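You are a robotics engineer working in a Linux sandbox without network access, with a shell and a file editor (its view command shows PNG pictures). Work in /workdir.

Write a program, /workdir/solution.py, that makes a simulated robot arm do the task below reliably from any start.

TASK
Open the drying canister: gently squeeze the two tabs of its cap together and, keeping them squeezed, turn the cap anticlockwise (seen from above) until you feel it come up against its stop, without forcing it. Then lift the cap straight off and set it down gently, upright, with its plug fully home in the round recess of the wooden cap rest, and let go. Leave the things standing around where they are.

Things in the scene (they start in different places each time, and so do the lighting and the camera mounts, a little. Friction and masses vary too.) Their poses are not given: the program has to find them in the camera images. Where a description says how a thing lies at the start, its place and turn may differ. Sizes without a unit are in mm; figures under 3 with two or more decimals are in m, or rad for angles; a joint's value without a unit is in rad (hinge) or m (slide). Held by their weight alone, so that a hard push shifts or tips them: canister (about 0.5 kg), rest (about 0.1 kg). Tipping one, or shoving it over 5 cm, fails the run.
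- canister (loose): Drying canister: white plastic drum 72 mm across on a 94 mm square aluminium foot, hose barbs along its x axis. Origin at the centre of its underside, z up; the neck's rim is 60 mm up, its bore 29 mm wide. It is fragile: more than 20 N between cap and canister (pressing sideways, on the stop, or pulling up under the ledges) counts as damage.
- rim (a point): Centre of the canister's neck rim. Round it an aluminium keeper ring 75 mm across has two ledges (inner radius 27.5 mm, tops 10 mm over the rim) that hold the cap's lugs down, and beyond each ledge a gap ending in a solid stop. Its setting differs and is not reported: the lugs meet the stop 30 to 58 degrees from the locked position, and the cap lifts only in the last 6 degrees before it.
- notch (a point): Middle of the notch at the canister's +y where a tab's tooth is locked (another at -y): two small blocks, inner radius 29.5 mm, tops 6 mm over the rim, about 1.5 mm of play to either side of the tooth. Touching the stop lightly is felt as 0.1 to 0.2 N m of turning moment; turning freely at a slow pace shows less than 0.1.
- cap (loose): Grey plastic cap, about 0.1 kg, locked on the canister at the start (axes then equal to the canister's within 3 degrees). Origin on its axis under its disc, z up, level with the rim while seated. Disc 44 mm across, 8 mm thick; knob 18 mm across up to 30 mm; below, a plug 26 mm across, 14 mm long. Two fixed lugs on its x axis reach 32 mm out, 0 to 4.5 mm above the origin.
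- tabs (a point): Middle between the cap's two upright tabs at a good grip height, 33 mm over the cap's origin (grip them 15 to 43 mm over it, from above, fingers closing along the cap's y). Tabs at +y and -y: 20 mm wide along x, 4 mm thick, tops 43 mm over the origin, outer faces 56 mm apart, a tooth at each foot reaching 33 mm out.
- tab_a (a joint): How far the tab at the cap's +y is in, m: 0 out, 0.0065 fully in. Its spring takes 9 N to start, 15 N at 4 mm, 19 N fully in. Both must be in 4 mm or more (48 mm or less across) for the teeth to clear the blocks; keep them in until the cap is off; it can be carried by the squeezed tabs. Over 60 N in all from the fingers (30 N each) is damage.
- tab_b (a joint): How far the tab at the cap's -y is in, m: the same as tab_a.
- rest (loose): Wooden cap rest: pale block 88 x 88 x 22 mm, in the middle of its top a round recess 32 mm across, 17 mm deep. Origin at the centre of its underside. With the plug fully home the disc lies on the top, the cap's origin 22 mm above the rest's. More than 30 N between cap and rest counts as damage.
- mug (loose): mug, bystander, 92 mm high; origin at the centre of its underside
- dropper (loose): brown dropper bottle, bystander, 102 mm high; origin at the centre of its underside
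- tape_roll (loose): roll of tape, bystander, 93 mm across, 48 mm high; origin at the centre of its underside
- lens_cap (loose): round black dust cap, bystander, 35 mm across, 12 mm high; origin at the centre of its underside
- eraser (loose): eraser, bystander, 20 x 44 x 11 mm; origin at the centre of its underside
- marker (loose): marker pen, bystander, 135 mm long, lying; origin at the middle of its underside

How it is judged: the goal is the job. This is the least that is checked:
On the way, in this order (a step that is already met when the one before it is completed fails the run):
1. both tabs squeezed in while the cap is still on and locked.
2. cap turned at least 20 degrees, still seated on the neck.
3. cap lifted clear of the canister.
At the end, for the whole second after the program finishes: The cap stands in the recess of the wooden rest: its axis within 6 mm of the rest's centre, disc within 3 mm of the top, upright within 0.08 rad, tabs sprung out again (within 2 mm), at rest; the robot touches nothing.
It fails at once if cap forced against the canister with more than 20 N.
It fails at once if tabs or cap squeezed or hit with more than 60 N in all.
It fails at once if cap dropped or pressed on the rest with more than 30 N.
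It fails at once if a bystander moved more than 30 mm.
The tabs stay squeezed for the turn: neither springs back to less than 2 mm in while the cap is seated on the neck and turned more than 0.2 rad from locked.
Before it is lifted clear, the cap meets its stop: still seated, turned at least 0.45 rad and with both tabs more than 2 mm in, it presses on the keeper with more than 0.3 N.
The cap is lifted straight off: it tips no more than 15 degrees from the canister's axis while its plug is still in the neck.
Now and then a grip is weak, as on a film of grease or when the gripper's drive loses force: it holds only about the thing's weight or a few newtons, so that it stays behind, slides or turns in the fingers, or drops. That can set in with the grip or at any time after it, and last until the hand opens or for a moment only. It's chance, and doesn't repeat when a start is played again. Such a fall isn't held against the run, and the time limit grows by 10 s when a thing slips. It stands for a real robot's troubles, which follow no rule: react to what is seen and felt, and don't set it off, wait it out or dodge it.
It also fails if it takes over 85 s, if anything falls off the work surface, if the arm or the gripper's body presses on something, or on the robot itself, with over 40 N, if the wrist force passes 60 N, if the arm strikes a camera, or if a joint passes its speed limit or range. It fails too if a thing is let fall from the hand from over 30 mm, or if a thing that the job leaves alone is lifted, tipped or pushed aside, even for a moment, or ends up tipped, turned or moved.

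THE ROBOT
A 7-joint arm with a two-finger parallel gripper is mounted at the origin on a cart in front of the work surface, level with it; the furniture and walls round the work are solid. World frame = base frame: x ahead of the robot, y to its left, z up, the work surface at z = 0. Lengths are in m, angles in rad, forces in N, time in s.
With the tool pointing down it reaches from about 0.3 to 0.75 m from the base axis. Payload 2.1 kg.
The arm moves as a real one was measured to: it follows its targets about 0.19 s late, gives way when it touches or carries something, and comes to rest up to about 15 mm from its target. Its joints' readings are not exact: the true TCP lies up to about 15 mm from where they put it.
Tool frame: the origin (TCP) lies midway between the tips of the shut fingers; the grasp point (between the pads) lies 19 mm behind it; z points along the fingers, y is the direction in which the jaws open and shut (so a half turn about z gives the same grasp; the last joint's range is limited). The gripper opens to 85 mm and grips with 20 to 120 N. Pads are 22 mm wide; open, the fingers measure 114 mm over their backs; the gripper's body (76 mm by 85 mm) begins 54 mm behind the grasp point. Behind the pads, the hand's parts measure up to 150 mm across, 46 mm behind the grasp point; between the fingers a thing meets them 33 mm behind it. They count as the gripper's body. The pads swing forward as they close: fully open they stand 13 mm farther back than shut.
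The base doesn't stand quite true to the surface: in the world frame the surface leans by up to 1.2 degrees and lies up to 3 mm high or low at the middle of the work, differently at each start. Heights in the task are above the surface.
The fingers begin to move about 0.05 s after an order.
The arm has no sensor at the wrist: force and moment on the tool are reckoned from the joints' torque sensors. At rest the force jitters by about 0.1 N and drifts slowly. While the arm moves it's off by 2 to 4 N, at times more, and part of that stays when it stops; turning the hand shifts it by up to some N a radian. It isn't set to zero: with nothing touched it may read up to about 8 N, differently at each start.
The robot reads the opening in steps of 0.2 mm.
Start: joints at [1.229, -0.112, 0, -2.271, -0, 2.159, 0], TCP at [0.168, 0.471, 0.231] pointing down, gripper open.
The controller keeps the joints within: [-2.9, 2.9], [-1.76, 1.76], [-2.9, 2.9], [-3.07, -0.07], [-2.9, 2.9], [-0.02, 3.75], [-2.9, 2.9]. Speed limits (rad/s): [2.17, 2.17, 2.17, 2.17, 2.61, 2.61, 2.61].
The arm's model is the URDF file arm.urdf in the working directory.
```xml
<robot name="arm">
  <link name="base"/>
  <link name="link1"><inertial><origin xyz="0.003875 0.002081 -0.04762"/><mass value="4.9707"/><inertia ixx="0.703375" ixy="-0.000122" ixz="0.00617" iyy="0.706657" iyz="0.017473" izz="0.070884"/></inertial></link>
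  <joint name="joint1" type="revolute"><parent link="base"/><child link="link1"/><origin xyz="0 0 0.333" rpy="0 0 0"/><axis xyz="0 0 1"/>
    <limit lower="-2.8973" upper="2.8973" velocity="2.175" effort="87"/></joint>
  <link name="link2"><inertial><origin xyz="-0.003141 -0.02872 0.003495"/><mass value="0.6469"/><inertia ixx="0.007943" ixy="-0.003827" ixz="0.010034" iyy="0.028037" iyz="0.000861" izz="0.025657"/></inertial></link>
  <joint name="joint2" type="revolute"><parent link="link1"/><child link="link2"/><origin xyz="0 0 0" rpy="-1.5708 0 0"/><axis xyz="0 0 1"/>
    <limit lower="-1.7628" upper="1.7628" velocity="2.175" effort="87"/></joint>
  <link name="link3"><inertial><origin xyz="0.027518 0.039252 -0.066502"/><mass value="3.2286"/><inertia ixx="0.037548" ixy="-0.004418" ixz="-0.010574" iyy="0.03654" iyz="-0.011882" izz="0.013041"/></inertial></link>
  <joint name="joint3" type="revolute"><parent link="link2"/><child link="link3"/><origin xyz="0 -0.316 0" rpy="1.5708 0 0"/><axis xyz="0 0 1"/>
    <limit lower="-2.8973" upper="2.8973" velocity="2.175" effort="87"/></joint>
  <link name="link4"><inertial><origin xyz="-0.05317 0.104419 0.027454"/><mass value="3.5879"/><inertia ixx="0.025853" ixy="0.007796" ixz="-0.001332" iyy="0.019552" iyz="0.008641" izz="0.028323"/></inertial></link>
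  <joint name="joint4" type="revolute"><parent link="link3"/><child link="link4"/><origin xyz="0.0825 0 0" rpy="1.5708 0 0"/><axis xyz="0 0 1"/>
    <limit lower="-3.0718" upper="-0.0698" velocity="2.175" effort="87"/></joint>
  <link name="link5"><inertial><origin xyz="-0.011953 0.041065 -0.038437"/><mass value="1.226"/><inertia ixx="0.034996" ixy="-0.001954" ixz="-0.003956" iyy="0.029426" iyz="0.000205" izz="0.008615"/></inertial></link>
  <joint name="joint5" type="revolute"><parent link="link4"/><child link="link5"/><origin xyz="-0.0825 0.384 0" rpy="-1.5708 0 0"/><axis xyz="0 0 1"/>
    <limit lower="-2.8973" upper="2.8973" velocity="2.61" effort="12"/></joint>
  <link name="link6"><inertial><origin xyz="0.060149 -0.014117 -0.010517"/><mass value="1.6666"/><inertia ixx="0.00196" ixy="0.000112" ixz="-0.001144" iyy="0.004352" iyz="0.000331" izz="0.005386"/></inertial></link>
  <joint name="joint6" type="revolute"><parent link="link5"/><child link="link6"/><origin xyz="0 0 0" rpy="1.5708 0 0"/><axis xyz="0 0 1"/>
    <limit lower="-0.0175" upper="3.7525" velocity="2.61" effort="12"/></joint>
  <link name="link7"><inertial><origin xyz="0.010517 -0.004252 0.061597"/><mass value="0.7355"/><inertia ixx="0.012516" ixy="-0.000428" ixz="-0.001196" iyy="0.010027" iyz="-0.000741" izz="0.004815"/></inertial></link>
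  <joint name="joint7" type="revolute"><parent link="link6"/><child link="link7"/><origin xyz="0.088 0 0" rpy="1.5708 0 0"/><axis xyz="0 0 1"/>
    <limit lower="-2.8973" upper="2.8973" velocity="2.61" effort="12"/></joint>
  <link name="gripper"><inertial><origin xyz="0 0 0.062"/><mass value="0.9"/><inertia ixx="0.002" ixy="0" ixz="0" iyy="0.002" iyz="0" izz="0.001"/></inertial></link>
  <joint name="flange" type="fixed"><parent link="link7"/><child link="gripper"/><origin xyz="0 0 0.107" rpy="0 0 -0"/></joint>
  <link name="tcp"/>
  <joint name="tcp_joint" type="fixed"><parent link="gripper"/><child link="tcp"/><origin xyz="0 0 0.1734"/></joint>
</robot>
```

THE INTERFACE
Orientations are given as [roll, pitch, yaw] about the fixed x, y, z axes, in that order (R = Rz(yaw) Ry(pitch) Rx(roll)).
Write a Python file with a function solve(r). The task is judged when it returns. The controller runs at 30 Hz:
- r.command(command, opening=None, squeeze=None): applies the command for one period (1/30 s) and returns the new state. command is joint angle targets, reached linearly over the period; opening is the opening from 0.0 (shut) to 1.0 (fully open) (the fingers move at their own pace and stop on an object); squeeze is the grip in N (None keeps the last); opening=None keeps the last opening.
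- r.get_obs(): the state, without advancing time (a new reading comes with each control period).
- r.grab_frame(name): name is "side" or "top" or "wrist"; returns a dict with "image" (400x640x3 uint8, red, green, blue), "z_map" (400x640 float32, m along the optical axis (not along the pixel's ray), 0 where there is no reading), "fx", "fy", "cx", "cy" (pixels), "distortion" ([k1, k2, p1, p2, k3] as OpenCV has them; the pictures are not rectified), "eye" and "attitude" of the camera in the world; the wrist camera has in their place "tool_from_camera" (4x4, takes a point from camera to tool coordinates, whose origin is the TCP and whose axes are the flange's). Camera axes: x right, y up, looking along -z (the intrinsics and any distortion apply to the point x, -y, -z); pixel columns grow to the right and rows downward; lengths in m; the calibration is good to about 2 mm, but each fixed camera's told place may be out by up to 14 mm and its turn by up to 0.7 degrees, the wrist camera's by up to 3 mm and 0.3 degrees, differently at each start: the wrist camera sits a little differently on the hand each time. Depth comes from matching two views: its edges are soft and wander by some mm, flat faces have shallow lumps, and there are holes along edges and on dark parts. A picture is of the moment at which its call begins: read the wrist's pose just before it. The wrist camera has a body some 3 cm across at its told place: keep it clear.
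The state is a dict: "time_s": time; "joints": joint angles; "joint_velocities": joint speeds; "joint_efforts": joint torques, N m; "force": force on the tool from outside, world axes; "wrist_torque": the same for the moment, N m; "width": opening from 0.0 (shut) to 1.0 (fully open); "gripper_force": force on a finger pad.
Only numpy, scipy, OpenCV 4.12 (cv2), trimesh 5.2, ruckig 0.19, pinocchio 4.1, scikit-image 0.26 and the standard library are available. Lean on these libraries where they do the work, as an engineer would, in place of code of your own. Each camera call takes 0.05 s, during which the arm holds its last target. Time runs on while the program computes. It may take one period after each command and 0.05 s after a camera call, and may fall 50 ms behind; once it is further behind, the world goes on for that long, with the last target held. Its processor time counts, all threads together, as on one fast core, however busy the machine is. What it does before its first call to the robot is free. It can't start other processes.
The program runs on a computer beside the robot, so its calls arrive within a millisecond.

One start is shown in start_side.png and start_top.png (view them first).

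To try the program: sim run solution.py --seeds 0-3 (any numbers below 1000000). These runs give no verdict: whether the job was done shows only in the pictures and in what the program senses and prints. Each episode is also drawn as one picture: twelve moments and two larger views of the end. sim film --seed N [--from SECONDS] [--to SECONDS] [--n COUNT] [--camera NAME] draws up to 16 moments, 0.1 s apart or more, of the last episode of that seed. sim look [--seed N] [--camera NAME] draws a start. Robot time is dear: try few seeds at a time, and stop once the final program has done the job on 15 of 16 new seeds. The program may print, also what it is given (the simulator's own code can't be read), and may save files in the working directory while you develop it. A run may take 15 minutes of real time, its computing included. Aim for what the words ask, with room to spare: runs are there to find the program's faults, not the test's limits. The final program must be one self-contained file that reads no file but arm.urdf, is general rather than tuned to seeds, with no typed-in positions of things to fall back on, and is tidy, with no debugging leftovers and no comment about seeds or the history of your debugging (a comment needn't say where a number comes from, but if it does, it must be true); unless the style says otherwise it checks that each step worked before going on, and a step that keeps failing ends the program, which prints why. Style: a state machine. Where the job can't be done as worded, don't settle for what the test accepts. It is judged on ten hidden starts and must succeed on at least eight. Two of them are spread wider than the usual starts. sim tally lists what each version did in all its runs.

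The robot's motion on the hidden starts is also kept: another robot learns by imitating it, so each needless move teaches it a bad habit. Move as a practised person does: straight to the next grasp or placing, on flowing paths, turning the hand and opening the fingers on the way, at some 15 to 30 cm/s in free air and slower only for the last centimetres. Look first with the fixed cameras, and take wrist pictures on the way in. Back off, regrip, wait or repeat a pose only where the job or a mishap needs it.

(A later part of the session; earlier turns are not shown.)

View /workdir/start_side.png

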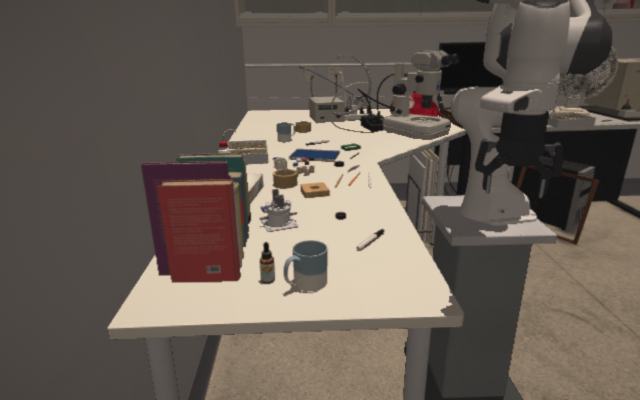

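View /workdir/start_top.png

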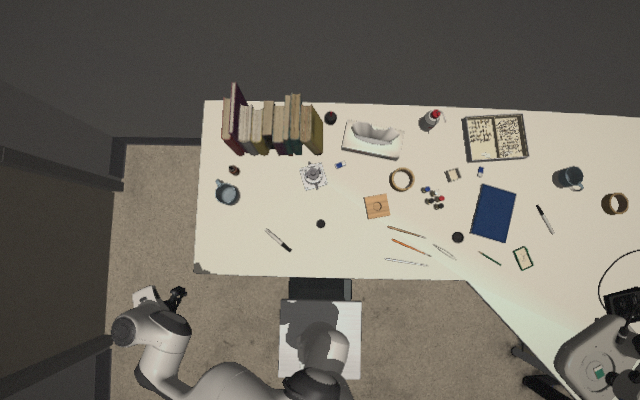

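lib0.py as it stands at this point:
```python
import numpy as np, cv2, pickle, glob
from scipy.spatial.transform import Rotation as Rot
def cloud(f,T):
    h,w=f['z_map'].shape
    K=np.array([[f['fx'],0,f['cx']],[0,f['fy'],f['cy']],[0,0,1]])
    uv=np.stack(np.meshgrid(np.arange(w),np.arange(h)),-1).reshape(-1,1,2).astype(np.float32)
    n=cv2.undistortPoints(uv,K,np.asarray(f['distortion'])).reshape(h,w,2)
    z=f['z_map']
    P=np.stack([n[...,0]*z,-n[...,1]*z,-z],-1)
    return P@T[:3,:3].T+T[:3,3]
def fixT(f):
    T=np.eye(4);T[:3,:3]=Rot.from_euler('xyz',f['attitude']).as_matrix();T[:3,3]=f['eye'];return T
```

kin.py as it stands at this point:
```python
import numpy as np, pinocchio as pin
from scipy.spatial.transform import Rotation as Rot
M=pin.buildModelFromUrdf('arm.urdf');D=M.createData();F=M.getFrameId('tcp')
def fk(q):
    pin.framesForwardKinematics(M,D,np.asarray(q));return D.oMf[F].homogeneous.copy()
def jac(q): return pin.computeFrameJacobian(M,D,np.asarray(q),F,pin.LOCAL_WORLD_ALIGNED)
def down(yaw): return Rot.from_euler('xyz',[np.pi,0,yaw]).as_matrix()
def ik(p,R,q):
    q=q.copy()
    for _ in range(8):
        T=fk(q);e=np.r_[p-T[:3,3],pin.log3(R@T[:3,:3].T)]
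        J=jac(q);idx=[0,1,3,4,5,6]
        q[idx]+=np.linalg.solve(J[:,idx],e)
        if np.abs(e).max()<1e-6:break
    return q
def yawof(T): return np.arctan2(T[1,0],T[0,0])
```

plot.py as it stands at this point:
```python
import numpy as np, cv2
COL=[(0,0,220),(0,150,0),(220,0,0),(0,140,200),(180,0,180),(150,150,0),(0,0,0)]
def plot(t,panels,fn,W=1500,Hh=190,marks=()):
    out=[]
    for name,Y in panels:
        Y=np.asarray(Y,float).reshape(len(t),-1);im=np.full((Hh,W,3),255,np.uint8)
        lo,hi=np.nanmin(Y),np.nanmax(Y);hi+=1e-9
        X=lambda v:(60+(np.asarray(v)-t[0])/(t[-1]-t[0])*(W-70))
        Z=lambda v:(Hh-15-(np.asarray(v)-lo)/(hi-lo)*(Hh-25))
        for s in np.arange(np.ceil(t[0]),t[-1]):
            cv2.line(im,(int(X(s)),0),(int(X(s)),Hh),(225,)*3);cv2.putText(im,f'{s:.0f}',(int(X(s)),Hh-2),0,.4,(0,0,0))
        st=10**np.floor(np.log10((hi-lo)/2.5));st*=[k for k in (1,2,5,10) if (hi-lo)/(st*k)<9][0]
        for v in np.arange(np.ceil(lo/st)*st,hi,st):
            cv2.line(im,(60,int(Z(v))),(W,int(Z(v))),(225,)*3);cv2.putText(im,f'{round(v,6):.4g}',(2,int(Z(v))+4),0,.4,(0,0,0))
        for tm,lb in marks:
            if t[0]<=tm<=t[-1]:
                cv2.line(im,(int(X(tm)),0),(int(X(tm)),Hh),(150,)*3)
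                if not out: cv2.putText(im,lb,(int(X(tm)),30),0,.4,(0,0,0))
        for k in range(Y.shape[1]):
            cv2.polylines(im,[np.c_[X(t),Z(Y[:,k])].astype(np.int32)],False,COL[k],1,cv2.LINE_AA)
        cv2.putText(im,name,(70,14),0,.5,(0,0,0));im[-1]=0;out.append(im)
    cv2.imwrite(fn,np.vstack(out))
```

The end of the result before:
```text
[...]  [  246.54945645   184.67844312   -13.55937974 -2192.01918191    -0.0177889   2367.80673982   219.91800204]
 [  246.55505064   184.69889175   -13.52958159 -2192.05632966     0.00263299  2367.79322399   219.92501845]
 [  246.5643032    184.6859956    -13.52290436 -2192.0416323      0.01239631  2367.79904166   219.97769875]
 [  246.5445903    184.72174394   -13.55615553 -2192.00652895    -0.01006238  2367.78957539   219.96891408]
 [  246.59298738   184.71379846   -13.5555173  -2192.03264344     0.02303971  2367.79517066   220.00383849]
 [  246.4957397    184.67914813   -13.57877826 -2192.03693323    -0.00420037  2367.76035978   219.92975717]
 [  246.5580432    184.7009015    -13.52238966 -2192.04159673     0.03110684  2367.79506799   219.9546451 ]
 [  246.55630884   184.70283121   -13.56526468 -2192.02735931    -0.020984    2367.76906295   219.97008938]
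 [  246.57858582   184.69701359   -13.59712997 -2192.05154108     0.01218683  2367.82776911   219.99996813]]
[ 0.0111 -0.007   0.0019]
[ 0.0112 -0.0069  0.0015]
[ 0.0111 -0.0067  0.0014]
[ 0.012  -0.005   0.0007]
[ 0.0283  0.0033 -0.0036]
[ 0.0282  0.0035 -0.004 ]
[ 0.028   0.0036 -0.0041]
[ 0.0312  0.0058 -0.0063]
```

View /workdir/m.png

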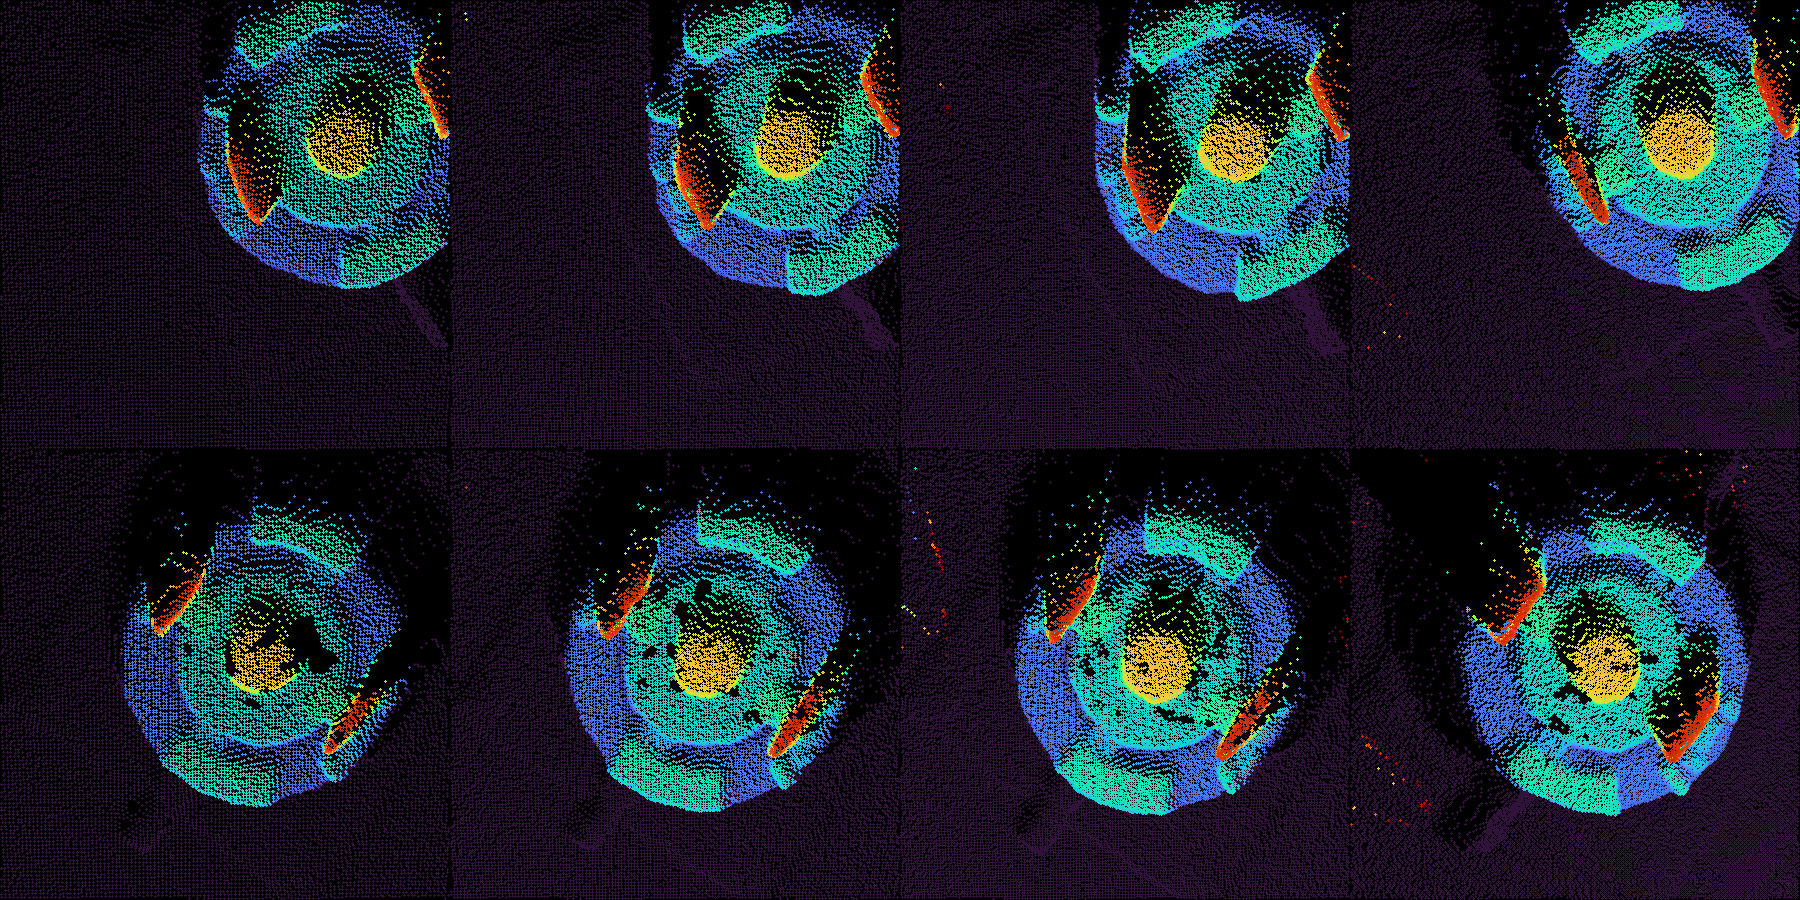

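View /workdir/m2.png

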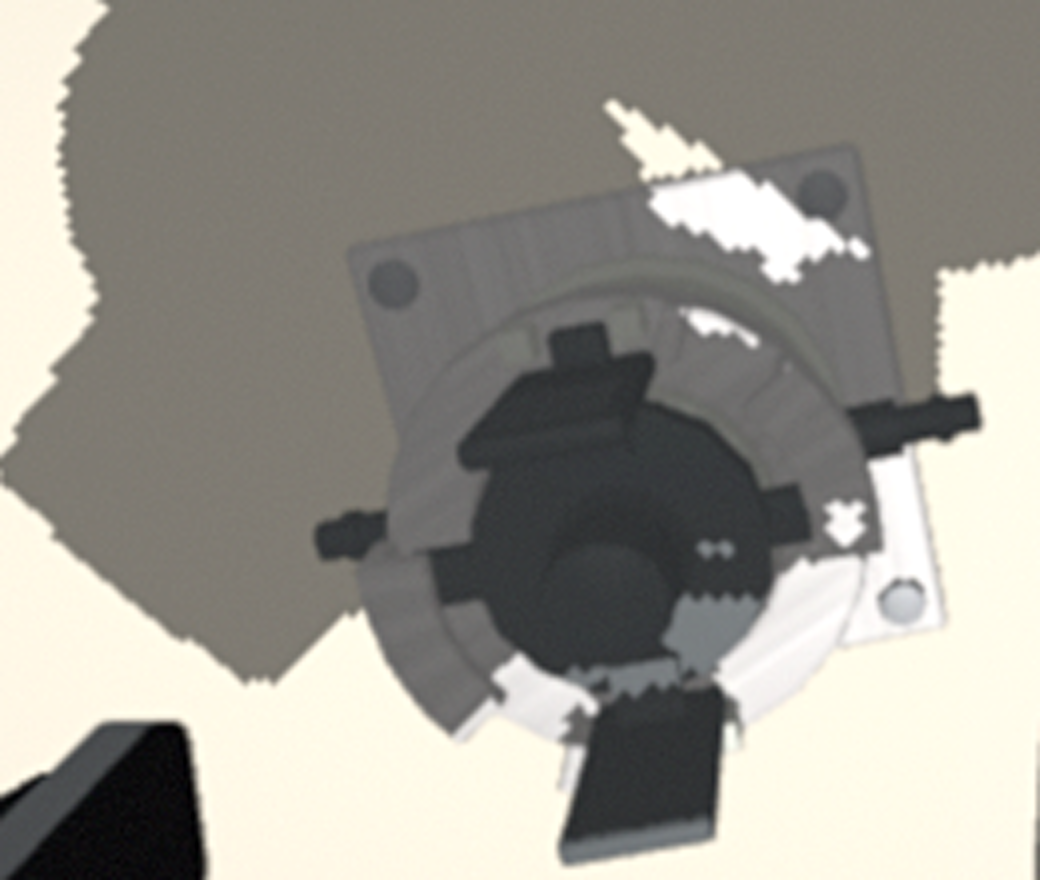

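```bash
cd /workdir; cat > ident2.py <<'E'
from lib0 import *
from kin import *
from plot import plot
import sys
FL=M.getFrameId('gripper')
np.set_printoptions(suppress=True,linewidth=200,precision=2)
Kq=np.diag([40,30,50,25,35,25,10.]);Dq=np.diag([4,6,5,5,3,2,1.])
for n,p in enumerate(sorted(glob.glob(sys.argv[1]))):
  d=pickle.load(open(p,'rb'));L=d['log'];g=lambda k:np.array([l[k] for l in L])
  t=g('time_s');q=g('joints');v=g('joint_velocities');c=g('cmd');tau=g('joint_efforts')
  a=np.gradient(v,t,axis=0)
  for kx in (400,750):
   for dl in (0,.02,.04,.06,.08):
    cd=np.array([np.interp(t-dl,t,c[:,j]) for j in range(7)]).T
    R=[];E=[]
    for i in range(len(t)):
        J=pin.computeFrameJacobian(M,D,q[i],FL,pin.LOCAL_WORLD_ALIGNED)
        K=Kq+J.T@np.diag([kx]*3+[15]*3)@J;B=Dq+J.T@np.diag([37]*3+[2]*3)@J
        u=K@(cd[i]-q[i])-B@v[i];gq=pin.computeGeneralizedGravity(M,D,q[i]).copy()
        R.append(u-(pin.rnea(M,D,q[i],v[i],a[i])-gq));E.append(tau[i]-gq-u)
    R=np.array(R);o=[]
    for j in range(7):
        k=abs(v[:,j])>.015
        if k.sum()<8:o.append([0]*4);continue
        A=np.c_[np.sign(v[k,j]),v[k,j],np.ones(k.sum())];x=np.linalg.lstsq(A,R[k,j],rcond=None)[0];o.append([*x,np.std(A@x-R[k,j])])
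    o=np.array(o);print(kx,dl,'fric',o[:,0],'visc',o[:,1],'res',o[:,3],np.std(E,0))
    if kx==400 and dl==.04: plot(t,[(f'j{j+1}',np.c_[R[:,j],v[:,j]*3]) for j in range(7)],f'm{n}.png')
E
python ident2.py 'data/p1_*'
```

View /workdir/m0.png

```text
400 0 fric [0.62 1.35 1.11 1.12 0.   0.85 0.59] visc [ 10.09   1.78 138.37   2.7    0.    -0.11   1.45] res [1.16 0.85 0.7  0.58 0.   0.12 0.26] [1.99 0.84 1.27 0.96 0.12 0.3  0.33]
400 0.02 fric [0.52 1.24 0.79 1.01 0.   0.83 0.51] visc [ 7.52  1.66 93.94  2.07  0.   -0.05  1.09] res [0.78 0.61 0.5  0.42 0.   0.09 0.18] [1.47 0.71 0.98 0.87 0.11 0.3  0.23]
400 0.04 fric [0.42 1.13 0.49 0.9  0.   0.81 0.44] visc [ 4.92  1.46 49.05  1.41  0.   -0.01  0.73] res [0.44 0.37 0.3  0.28 0.   0.06 0.1 ] [1.04 0.6  0.83 0.8  0.1  0.3  0.14]
400 0.06 fric [0.33 1.04 0.22 0.79 0.   0.79 0.36] visc [2.25 1.1  3.26 0.68 0.   0.   0.36] res [0.19 0.16 0.09 0.13 0.   0.04 0.03] [0.82 0.53 0.89 0.76 0.1  0.31 0.09]
400 0.08 fric [ 0.26  0.96 -0.04  0.68  0.    0.78  0.29] visc [ -0.46   0.59 -42.47  -0.11   0.    -0.01  -0.02] res [0.22 0.17 0.15 0.06 0.   0.03 0.06] [0.98 0.5  1.13 0.75 0.11 0.31 0.13]
750 0 fric [1.26 1.9  2.77 2.35 0.   0.84 0.59] visc [ 22.65   6.87 424.1    6.03   0.    -3.59   1.45] res [2.8  2.6  2.13 1.39 0.   0.33 0.26] [4.87 1.92 4.06 1.8  0.21 0.44 0.33]
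750 0.02 fric [1.07 1.72 2.23 2.17 0.   0.81 0.51] visc [ 18.73   6.87 346.31   5.15   0.    -3.29   1.09] res [2.23 2.21 1.79 1.16 0.   0.28 0.18] [3.97 1.67 3.33 1.58 0.2  0.42 0.23]
750 0.04 fric [0.9  1.54 1.71 1.98 0.   0.78 0.44] visc [ 14.77   6.74 267.72   4.21   0.    -2.99   0.73] res [1.72 1.82 1.43 0.95 0.   0.24 0.1 ] [3.1  1.42 2.61 1.37 0.18 0.4  0.14]
750 0.06 fric [0.74 1.38 1.23 1.79 0.   0.76 0.36] visc [ 10.7    6.37 187.63   3.18   0.    -2.69   0.36] res [1.3  1.44 1.05 0.74 0.   0.19 0.03] [2.26 1.18 1.93 1.18 0.17 0.39 0.09]
750 0.08 fric [0.59 1.25 0.79 1.59 0.   0.73 0.29] visc [  6.56   5.72 107.71   2.05   0.    -2.4   -0.02] res [0.97 1.06 0.66 0.55 0.   0.15 0.06] [1.5  0.95 1.35 1.01 0.17 0.37 0.13]
400 0 fric [0.6  1.67 2.79 1.2  0.   0.77 0.59] visc [10.79  0.73 -5.75  2.77  0.    0.34  1.4 ] res [1.26 0.81 0.58 0.64 0.   0.1  0.27] [2.57 0.84 2.   0.67 0.41 0.26 0.35]
400 0.02 fric [0.49 1.49 2.27 1.08 0.   0.77 0.52] visc [  8.04   0.89 -17.37   2.12   0.     0.25   1.06] res [0.86 0.59 0.44 0.46 0.   0.08 0.19] [2.12 0.71 1.77 0.57 0.41 0.25 0.25]
400 0.04 fric [0.39 1.31 1.7  0.96 0.   0.78 0.44] visc [  5.24   1.03 -26.04   1.45   0.     0.16   0.71] res [0.49 0.36 0.3  0.3  0.   0.05 0.11] [1.78 0.6  1.64 0.49 0.41 0.25 0.15]
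400 0.06 fric [0.29 1.13 1.03 0.83 0.   0.78 0.37] visc [  2.36   1.11 -28.8    0.73   0.     0.04   0.35] res [0.2  0.15 0.16 0.14 0.   0.04 0.03] [1.6  0.53 1.64 0.48 0.41 0.25 0.08]
400 0.08 fric [0.21 0.95 0.29 0.71 0.   0.79 0.29] visc [ -0.58   1.11 -27.13  -0.02   0.    -0.1   -0.02] res [0.2  0.13 0.14 0.09 0.   0.03 0.05] [1.64 0.52 1.76 0.52 0.41 0.25 0.11]
750 0 fric [ 1.15  3.32 10.74  2.54  0.    0.49  0.59] visc [  25.54   -0.43 -174.05    5.56    0.     -2.04    1.4 ] res [3.26 2.51 2.28 1.67 0.   0.3  0.27] [5.39 1.96 4.57 1.61 0.45 0.42 0.35]
750 0.02 fric [0.95 3.   9.55 2.33 0.   0.5  0.52] visc [  21.24    0.21 -180.27    4.66    0.     -1.97    1.06] res [2.61 2.16 2.01 1.41 0.   0.27 0.19] [4.47 1.71 3.81 1.36 0.44 0.39 0.25]
750 0.04 fric [0.76 2.68 8.27 2.11 0.   0.51 0.44] visc [  16.88    0.81 -181.2     3.74    0.     -1.91    0.71] res [2.01 1.81 1.72 1.15 0.   0.23 0.11] [3.57 1.46 3.08 1.12 0.43 0.36 0.15]
750 0.06 fric [0.59 2.35 6.81 1.9  0.   0.53 0.37] visc [  12.38    1.32 -171.5     2.75    0.     -1.84    0.35] res [1.5  1.46 1.41 0.9  0.   0.19 0.03] [2.72 1.21 2.41 0.89 0.43 0.34 0.08]
750 0.08 fric [0.44 2.03 5.23 1.68 0.   0.55 0.29] visc [   7.77    1.71 -153.94    1.7     0.     -1.77   -0.02] res [1.07 1.12 1.08 0.67 0.   0.16 0.05] [1.98 0.98 1.85 0.68 0.43 0.32 0.11]
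```

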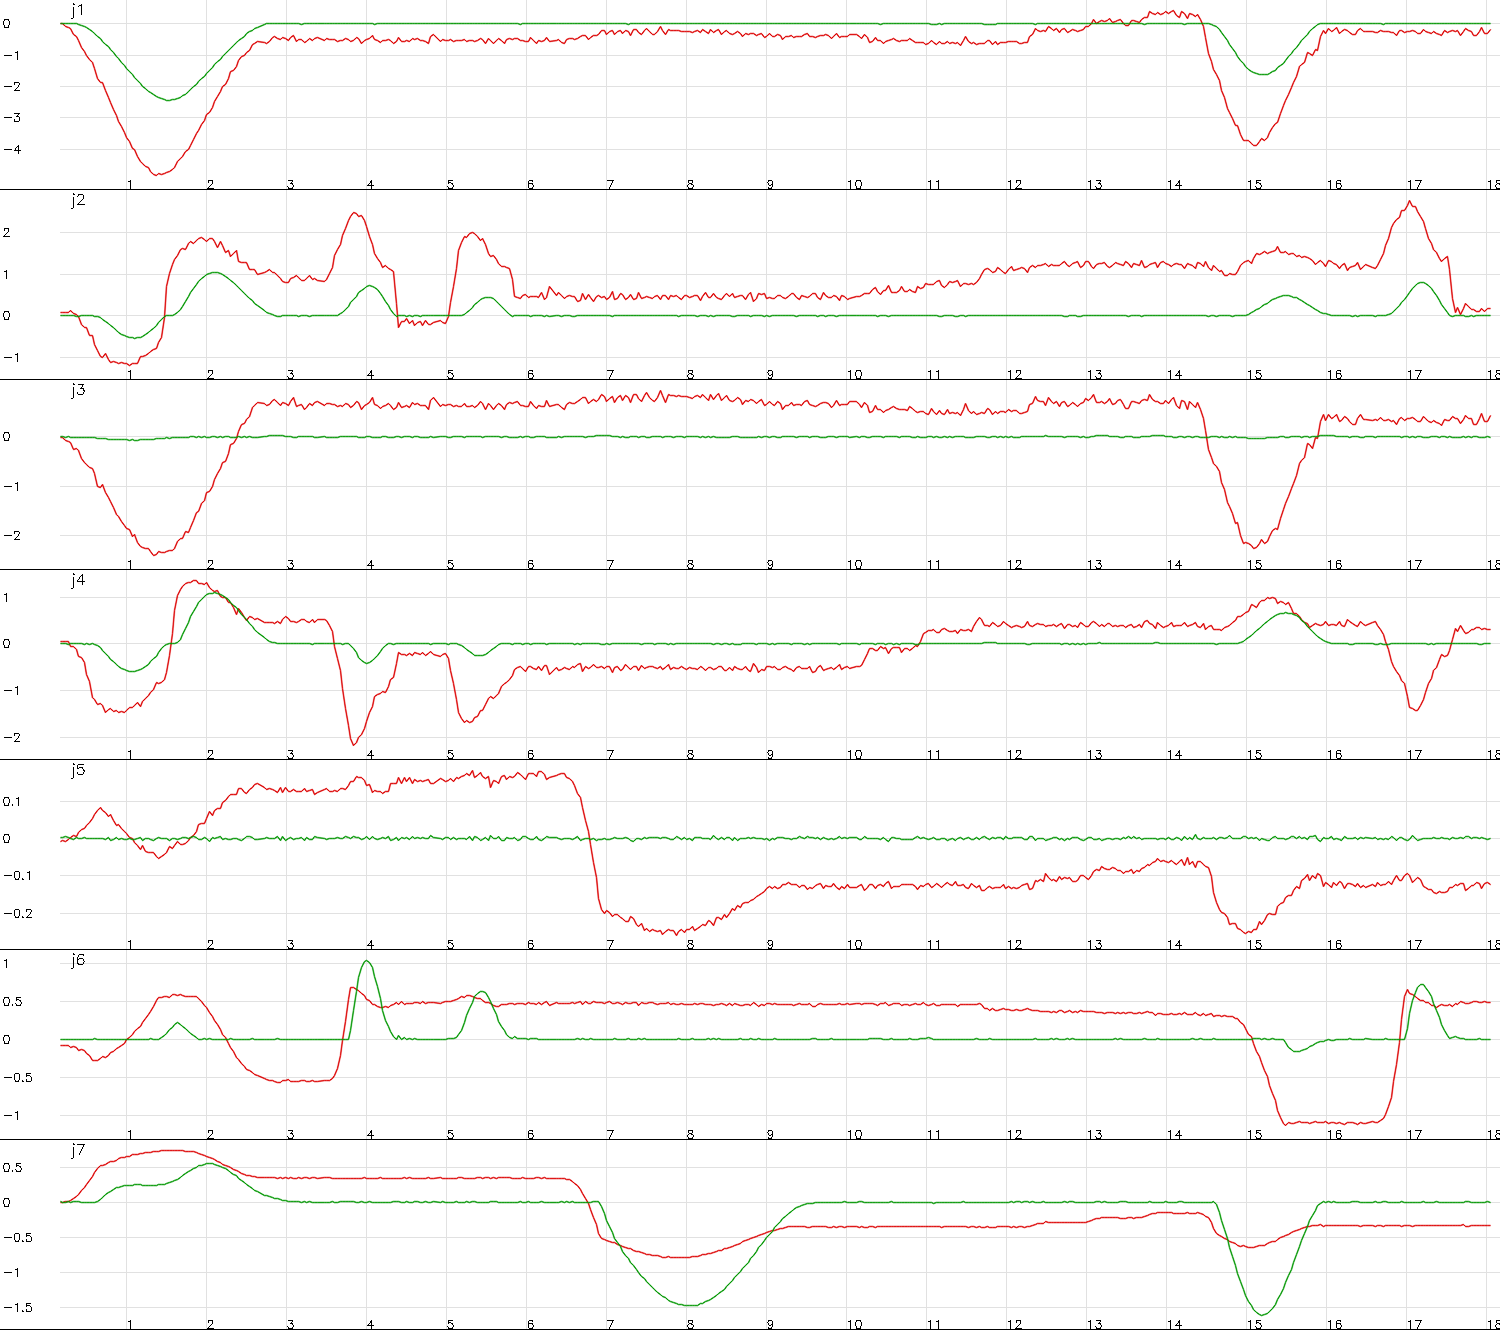

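```bash
cd /workdir; python - <<'E'
from lib0 import *
np.set_printoptions(suppress=True,linewidth=200,precision=2)
ims=[];S=[]
def draw(P,ax,c,rng):
    im=np.zeros((300,600,3),np.uint8)
    col=cv2.applyColorMap(np.clip((P[:,c]-rng[0])/(rng[1]-rng[0])*255,0,255).astype(np.uint8)[:,None],cv2.COLORMAP_TURBO)[:,0]
    for v in range(-60,61,10):
        cv2.line(im,(300+v*5,0),(300+v*5,300),(60,)*3);cv2.line(im,(0,(150 if ax[1]==0 else 250)+v*5),(600,(150 if ax[1]==0 else 250)+v*5),(60,)*3 if v else (150,)*3)
    for a,cc in zip(P,col):cv2.circle(im,(int(300+a[ax[0]]*5),int((150 if ax[1]==0 else 250)+a[ax[1]]*5)),0,cc.tolist(),-1)
    return im
fr=[pickle.load(open(p,'rb'))['wrist'] for p in sorted(glob.glob('data/fix*'))]
p1=pickle.load(open(sorted(glob.glob('data/p1*'))[0],'rb'))
for n,f in enumerate(fr+[p1['fr'][1][1],p1['fr'][5][1]]):
    P=cloud(f,f['tool_from_camera'])[f['z_map']>0]*1e3
    P=P[(abs(P[:,0])<30)&(abs(P[:,1])<60)&(P[:,2]>-50)&(P[:,2]<10)]
    if n in(0,1,24,25): ims.append(np.hstack([draw(P,(1,0),2,(-50,0)),draw(P,(1,2),0,(-15,15)),draw(P,(0,2),1,(-60,60))]))
    Q=P[(P[:,2]>-40)&(P[:,2]<-20)&(abs(P[:,0])<6)]
    a=np.median(Q[Q[:,1]>0,1]);b=np.median(Q[Q[:,1]<0,1])
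    print(n,f['tool_from_camera'][:3,3]*1e3,np.array([a,b,(a+b)/2,a-b]),(Q[:,1]>0).sum(),(Q[:,1]<0).sum())
cv2.imwrite('m.png',np.vstack(ims))
cv2.imwrite('m2.png',np.vstack([np.hstack([cv2.convertScaleAbs(f['image'][250:400,40:480,::-1],alpha=2) for f in fr[i:i+4]]) for i in range(0,24,4)]))
E
```

View /workdir/m.png

View /workdir/m2.png

```text
0 [ -74.42  -19.35 -143.01] [ 45.43 -40.36   2.53  85.79] 741 374
1 [ -74.42  -19.35 -143.01] [ 42.12 -43.29  -0.59  85.41] 716 450
2 [ -74.42  -19.35 -143.01] [ 42.91 -51.89  -4.49  94.8 ] 800 541
3 [ -74.42  -19.35 -143.01] [ 43.02 -42.27   0.37  85.29] 745 286
4 [ -74.42  -19.35 -143.01] [ 42.65 -42.89  -0.12  85.54] 734 276
5 [ -74.42  -19.35 -143.01] [ 43.29 -42.4    0.44  85.68] 700 307
6 [ -74.42  -19.35 -143.01] [ 42.36 -43.14  -0.39  85.51] 784 290
7 [ -74.42  -19.35 -143.01] [ 44.06 -41.58   1.24  85.64] 821 251
8 [ -74.42  -19.35 -143.01] [ 44.49 -41.27   1.61  85.75] 796 505
9 [ -74.42  -19.35 -143.01] [ 41.98 -43.38  -0.7   85.36] 813 359
10 [ -74.42  -19.35 -143.01] [ 45.28 -44.51   0.38  89.79] 943 582
11 [ -74.42  -19.35 -143.01] [ 42.35 -43.06  -0.35  85.41] 841 570
12 [ -74.42  -19.35 -143.01] [ 43.28 -41.83   0.73  85.11] 816 291
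13 [ -74.42  -19.35 -143.01] [ 41.69 -43.5   -0.9   85.19] 809 265
14 [ -74.42  -19.35 -143.01] [ 42.61 -43.4   -0.39  86.01] 874 458
15 [ -74.42  -19.35 -143.01] [ 45.88 -39.39   3.25  85.27] 782 234
16 [ -74.42  -19.35 -143.01] [ 43.84 -41.82   1.01  85.66] 778 492
17 [ -74.42  -19.35 -143.01] [ 43.68 -41.61   1.03  85.29] 763 250
18 [ -74.42  -19.35 -143.01] [ 42.84 -42.84  -0.    85.68] 875 476
19 [ -74.42  -19.35 -143.01] [ 44.74 -40.62   2.06  85.36] 833 371
20 [ -74.42  -19.35 -143.01] [ 43.02 -42.13   0.44  85.15] 828 348
21 [ -74.42  -19.35 -143.01] [ 43.39 -41.95   0.72  85.34] 823 290
22 [ -74.42  -19.35 -143.01] [ 42.63 -42.48   0.07  85.12] 821 270
23 [ -74.42  -19.35 -143.01] [ 43.34 -42.56   0.39  85.89] 808 379
24 [ -74.42  -19.35 -143.01] [ 45.31 -40.33   2.49  85.64] 628 341
25 [ -74.42  -19.35 -143.01] [ 23.98 -29.1   -2.56  53.08] 683 267
```

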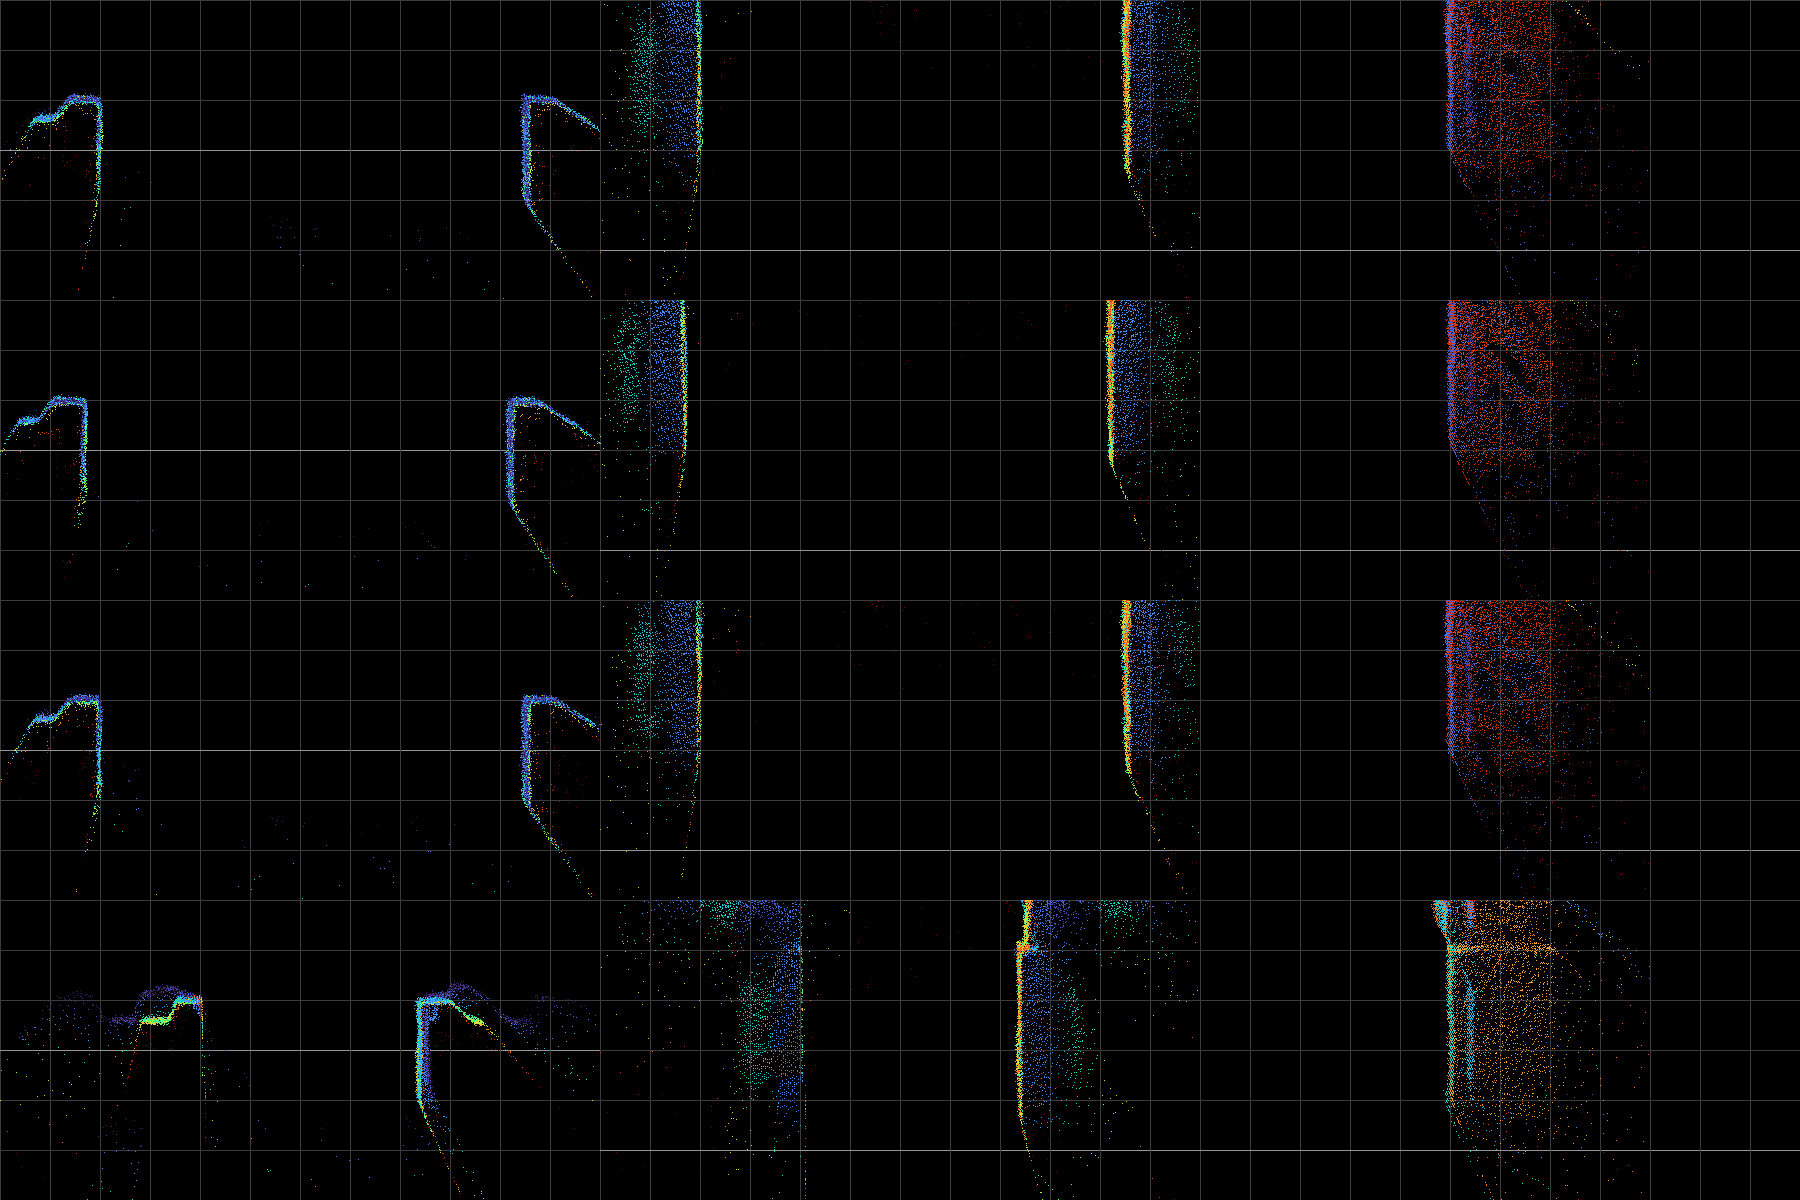

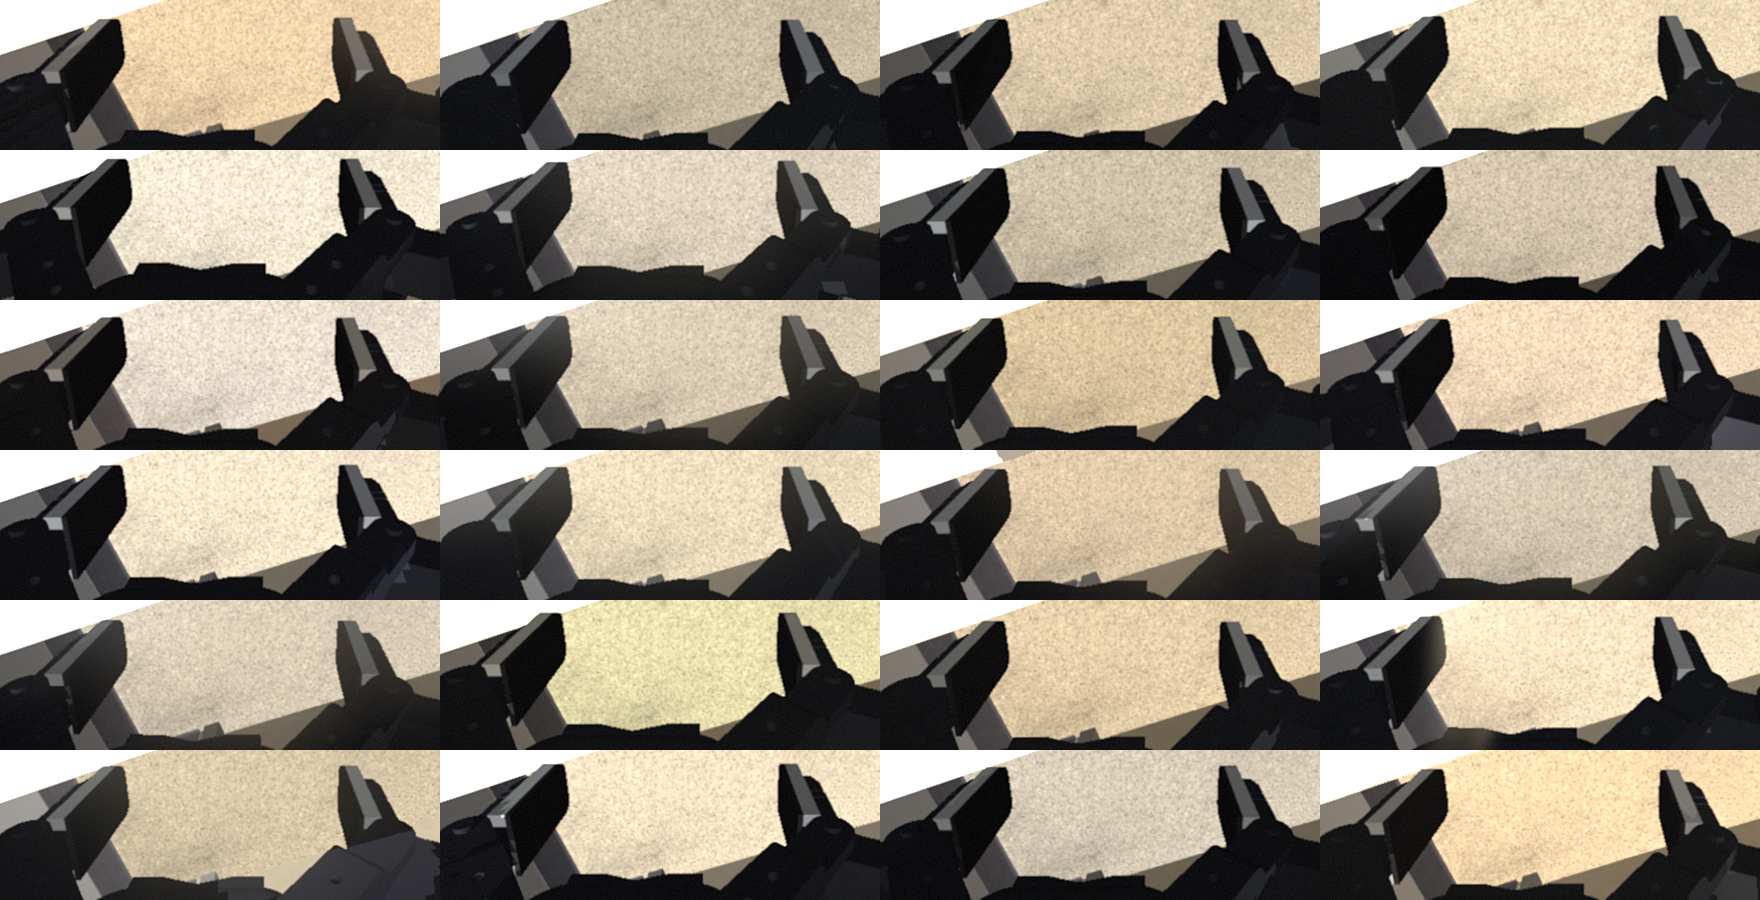

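```bash
cd /workdir; cat > probe2.py <<'E'
import numpy as np,pickle,time
def solve(r):
    q0=r.get_obs()['joints'].copy();log=[]
    q1=np.array([.2,.15,0,-2.1,0,2.25,0.])
    for i in range(1,330):
        t=i/30;s=min(t/2,1);s=s**3*(10-15*s+6*s*s)
        q=q0+(q1-q0)*s
        if t>2:
            u=t-2;q=q+min(u,1)*np.array([.06,.06,.06,.07,.12,.12,.1])*np.sin(u*np.array([1.7,1.5,2.0,1.8,1.6,1.9,1.4]))
            q[6]-=1.5*np.clip((u-4)/2,0,1)
        o=r.command(q);log.append(dict(o,cmd=q))
    pickle.dump(dict(log=log),open(f'data/p2_{time.time():.2f}.pkl','wb'))
E
sim run probe2.py --seeds 2-3; sed -i 's/for kx in (400,750)/for kx in (400,)/; s/for dl in .*:/for dl in (.055,.065,.075):/; s/dl==.04/dl==.065/; s/.res.,o\[:,3\],np.std(E,0)/"bias",o[:,2],"res",o[:,3]/' ident2.py; python ident2.py 'data/p2*'
```

View /workdir/m0.png

```text
seed 2: ran (12.27 s)
  peaks (forces smoothed over 0.04 s; joint_speed as a share of its limit): {'wrist_N': 1.39, 'joint_speed': 0.44}
seed 3: ran (12.27 s)
  peaks (forces smoothed over 0.04 s; joint_speed as a share of its limit): {'wrist_N': 1.4, 'joint_speed': 0.44}
seed 2 drawn, picture: /workdir/pics/film_28_2.png
seed 3 drawn, picture: /workdir/pics/film_28_3.png
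2 run
400 0.055 fric [0.75 1.2  0.85 0.85 0.88 0.76 0.37] visc [3.04 1.9  0.75 1.51 1.37 0.82 0.44] bias [ 0.11  0.08  0.06 -0.35 -0.03 -0.3  -0.  ] res [0.19 0.13 0.15 0.16 0.08 0.06 0.05]
400 0.065 fric [0.75 1.08 0.48 0.78 0.88 0.77 0.37] visc [1.42 1.45 2.19 0.76 0.83 0.06 0.22] bias [ 0.11  0.09  0.09 -0.3  -0.01 -0.3   0.  ] res [0.09 0.08 0.11 0.07 0.06 0.04 0.03]
400 0.075 fric [0.76 0.95 0.12 0.7  0.88 0.78 0.36] visc [-0.22  0.99  3.6   0.    0.29 -0.69 -0.01] bias [ 0.11  0.1   0.12 -0.26  0.01 -0.29 -0.  ] res [0.15 0.15 0.32 0.12 0.07 0.04 0.03]
400 0.055 fric [0.75 1.2  0.84 0.87 0.88 0.76 0.37] visc [3.04 1.92 0.85 1.33 1.36 0.82 0.44] bias [ 0.11  0.08  0.06 -0.34 -0.03 -0.29 -0.  ] res [0.19 0.13 0.15 0.16 0.08 0.06 0.05]
400 0.065 fric [0.76 1.07 0.49 0.79 0.88 0.77 0.36] visc [1.42 1.49 2.09 0.67 0.81 0.06 0.21] bias [ 0.11  0.09  0.09 -0.3  -0.01 -0.29 -0.  ] res [0.09 0.09 0.11 0.07 0.06 0.04 0.03]
400 0.075 fric [0.76 0.95 0.15 0.7  0.89 0.78 0.36] visc [-0.22  1.04  3.33  0.01  0.27 -0.68 -0.01] bias [ 0.11  0.09  0.12 -0.26  0.01 -0.29 -0.  ] res [0.15 0.15 0.32 0.13 0.07 0.04 0.03]
```

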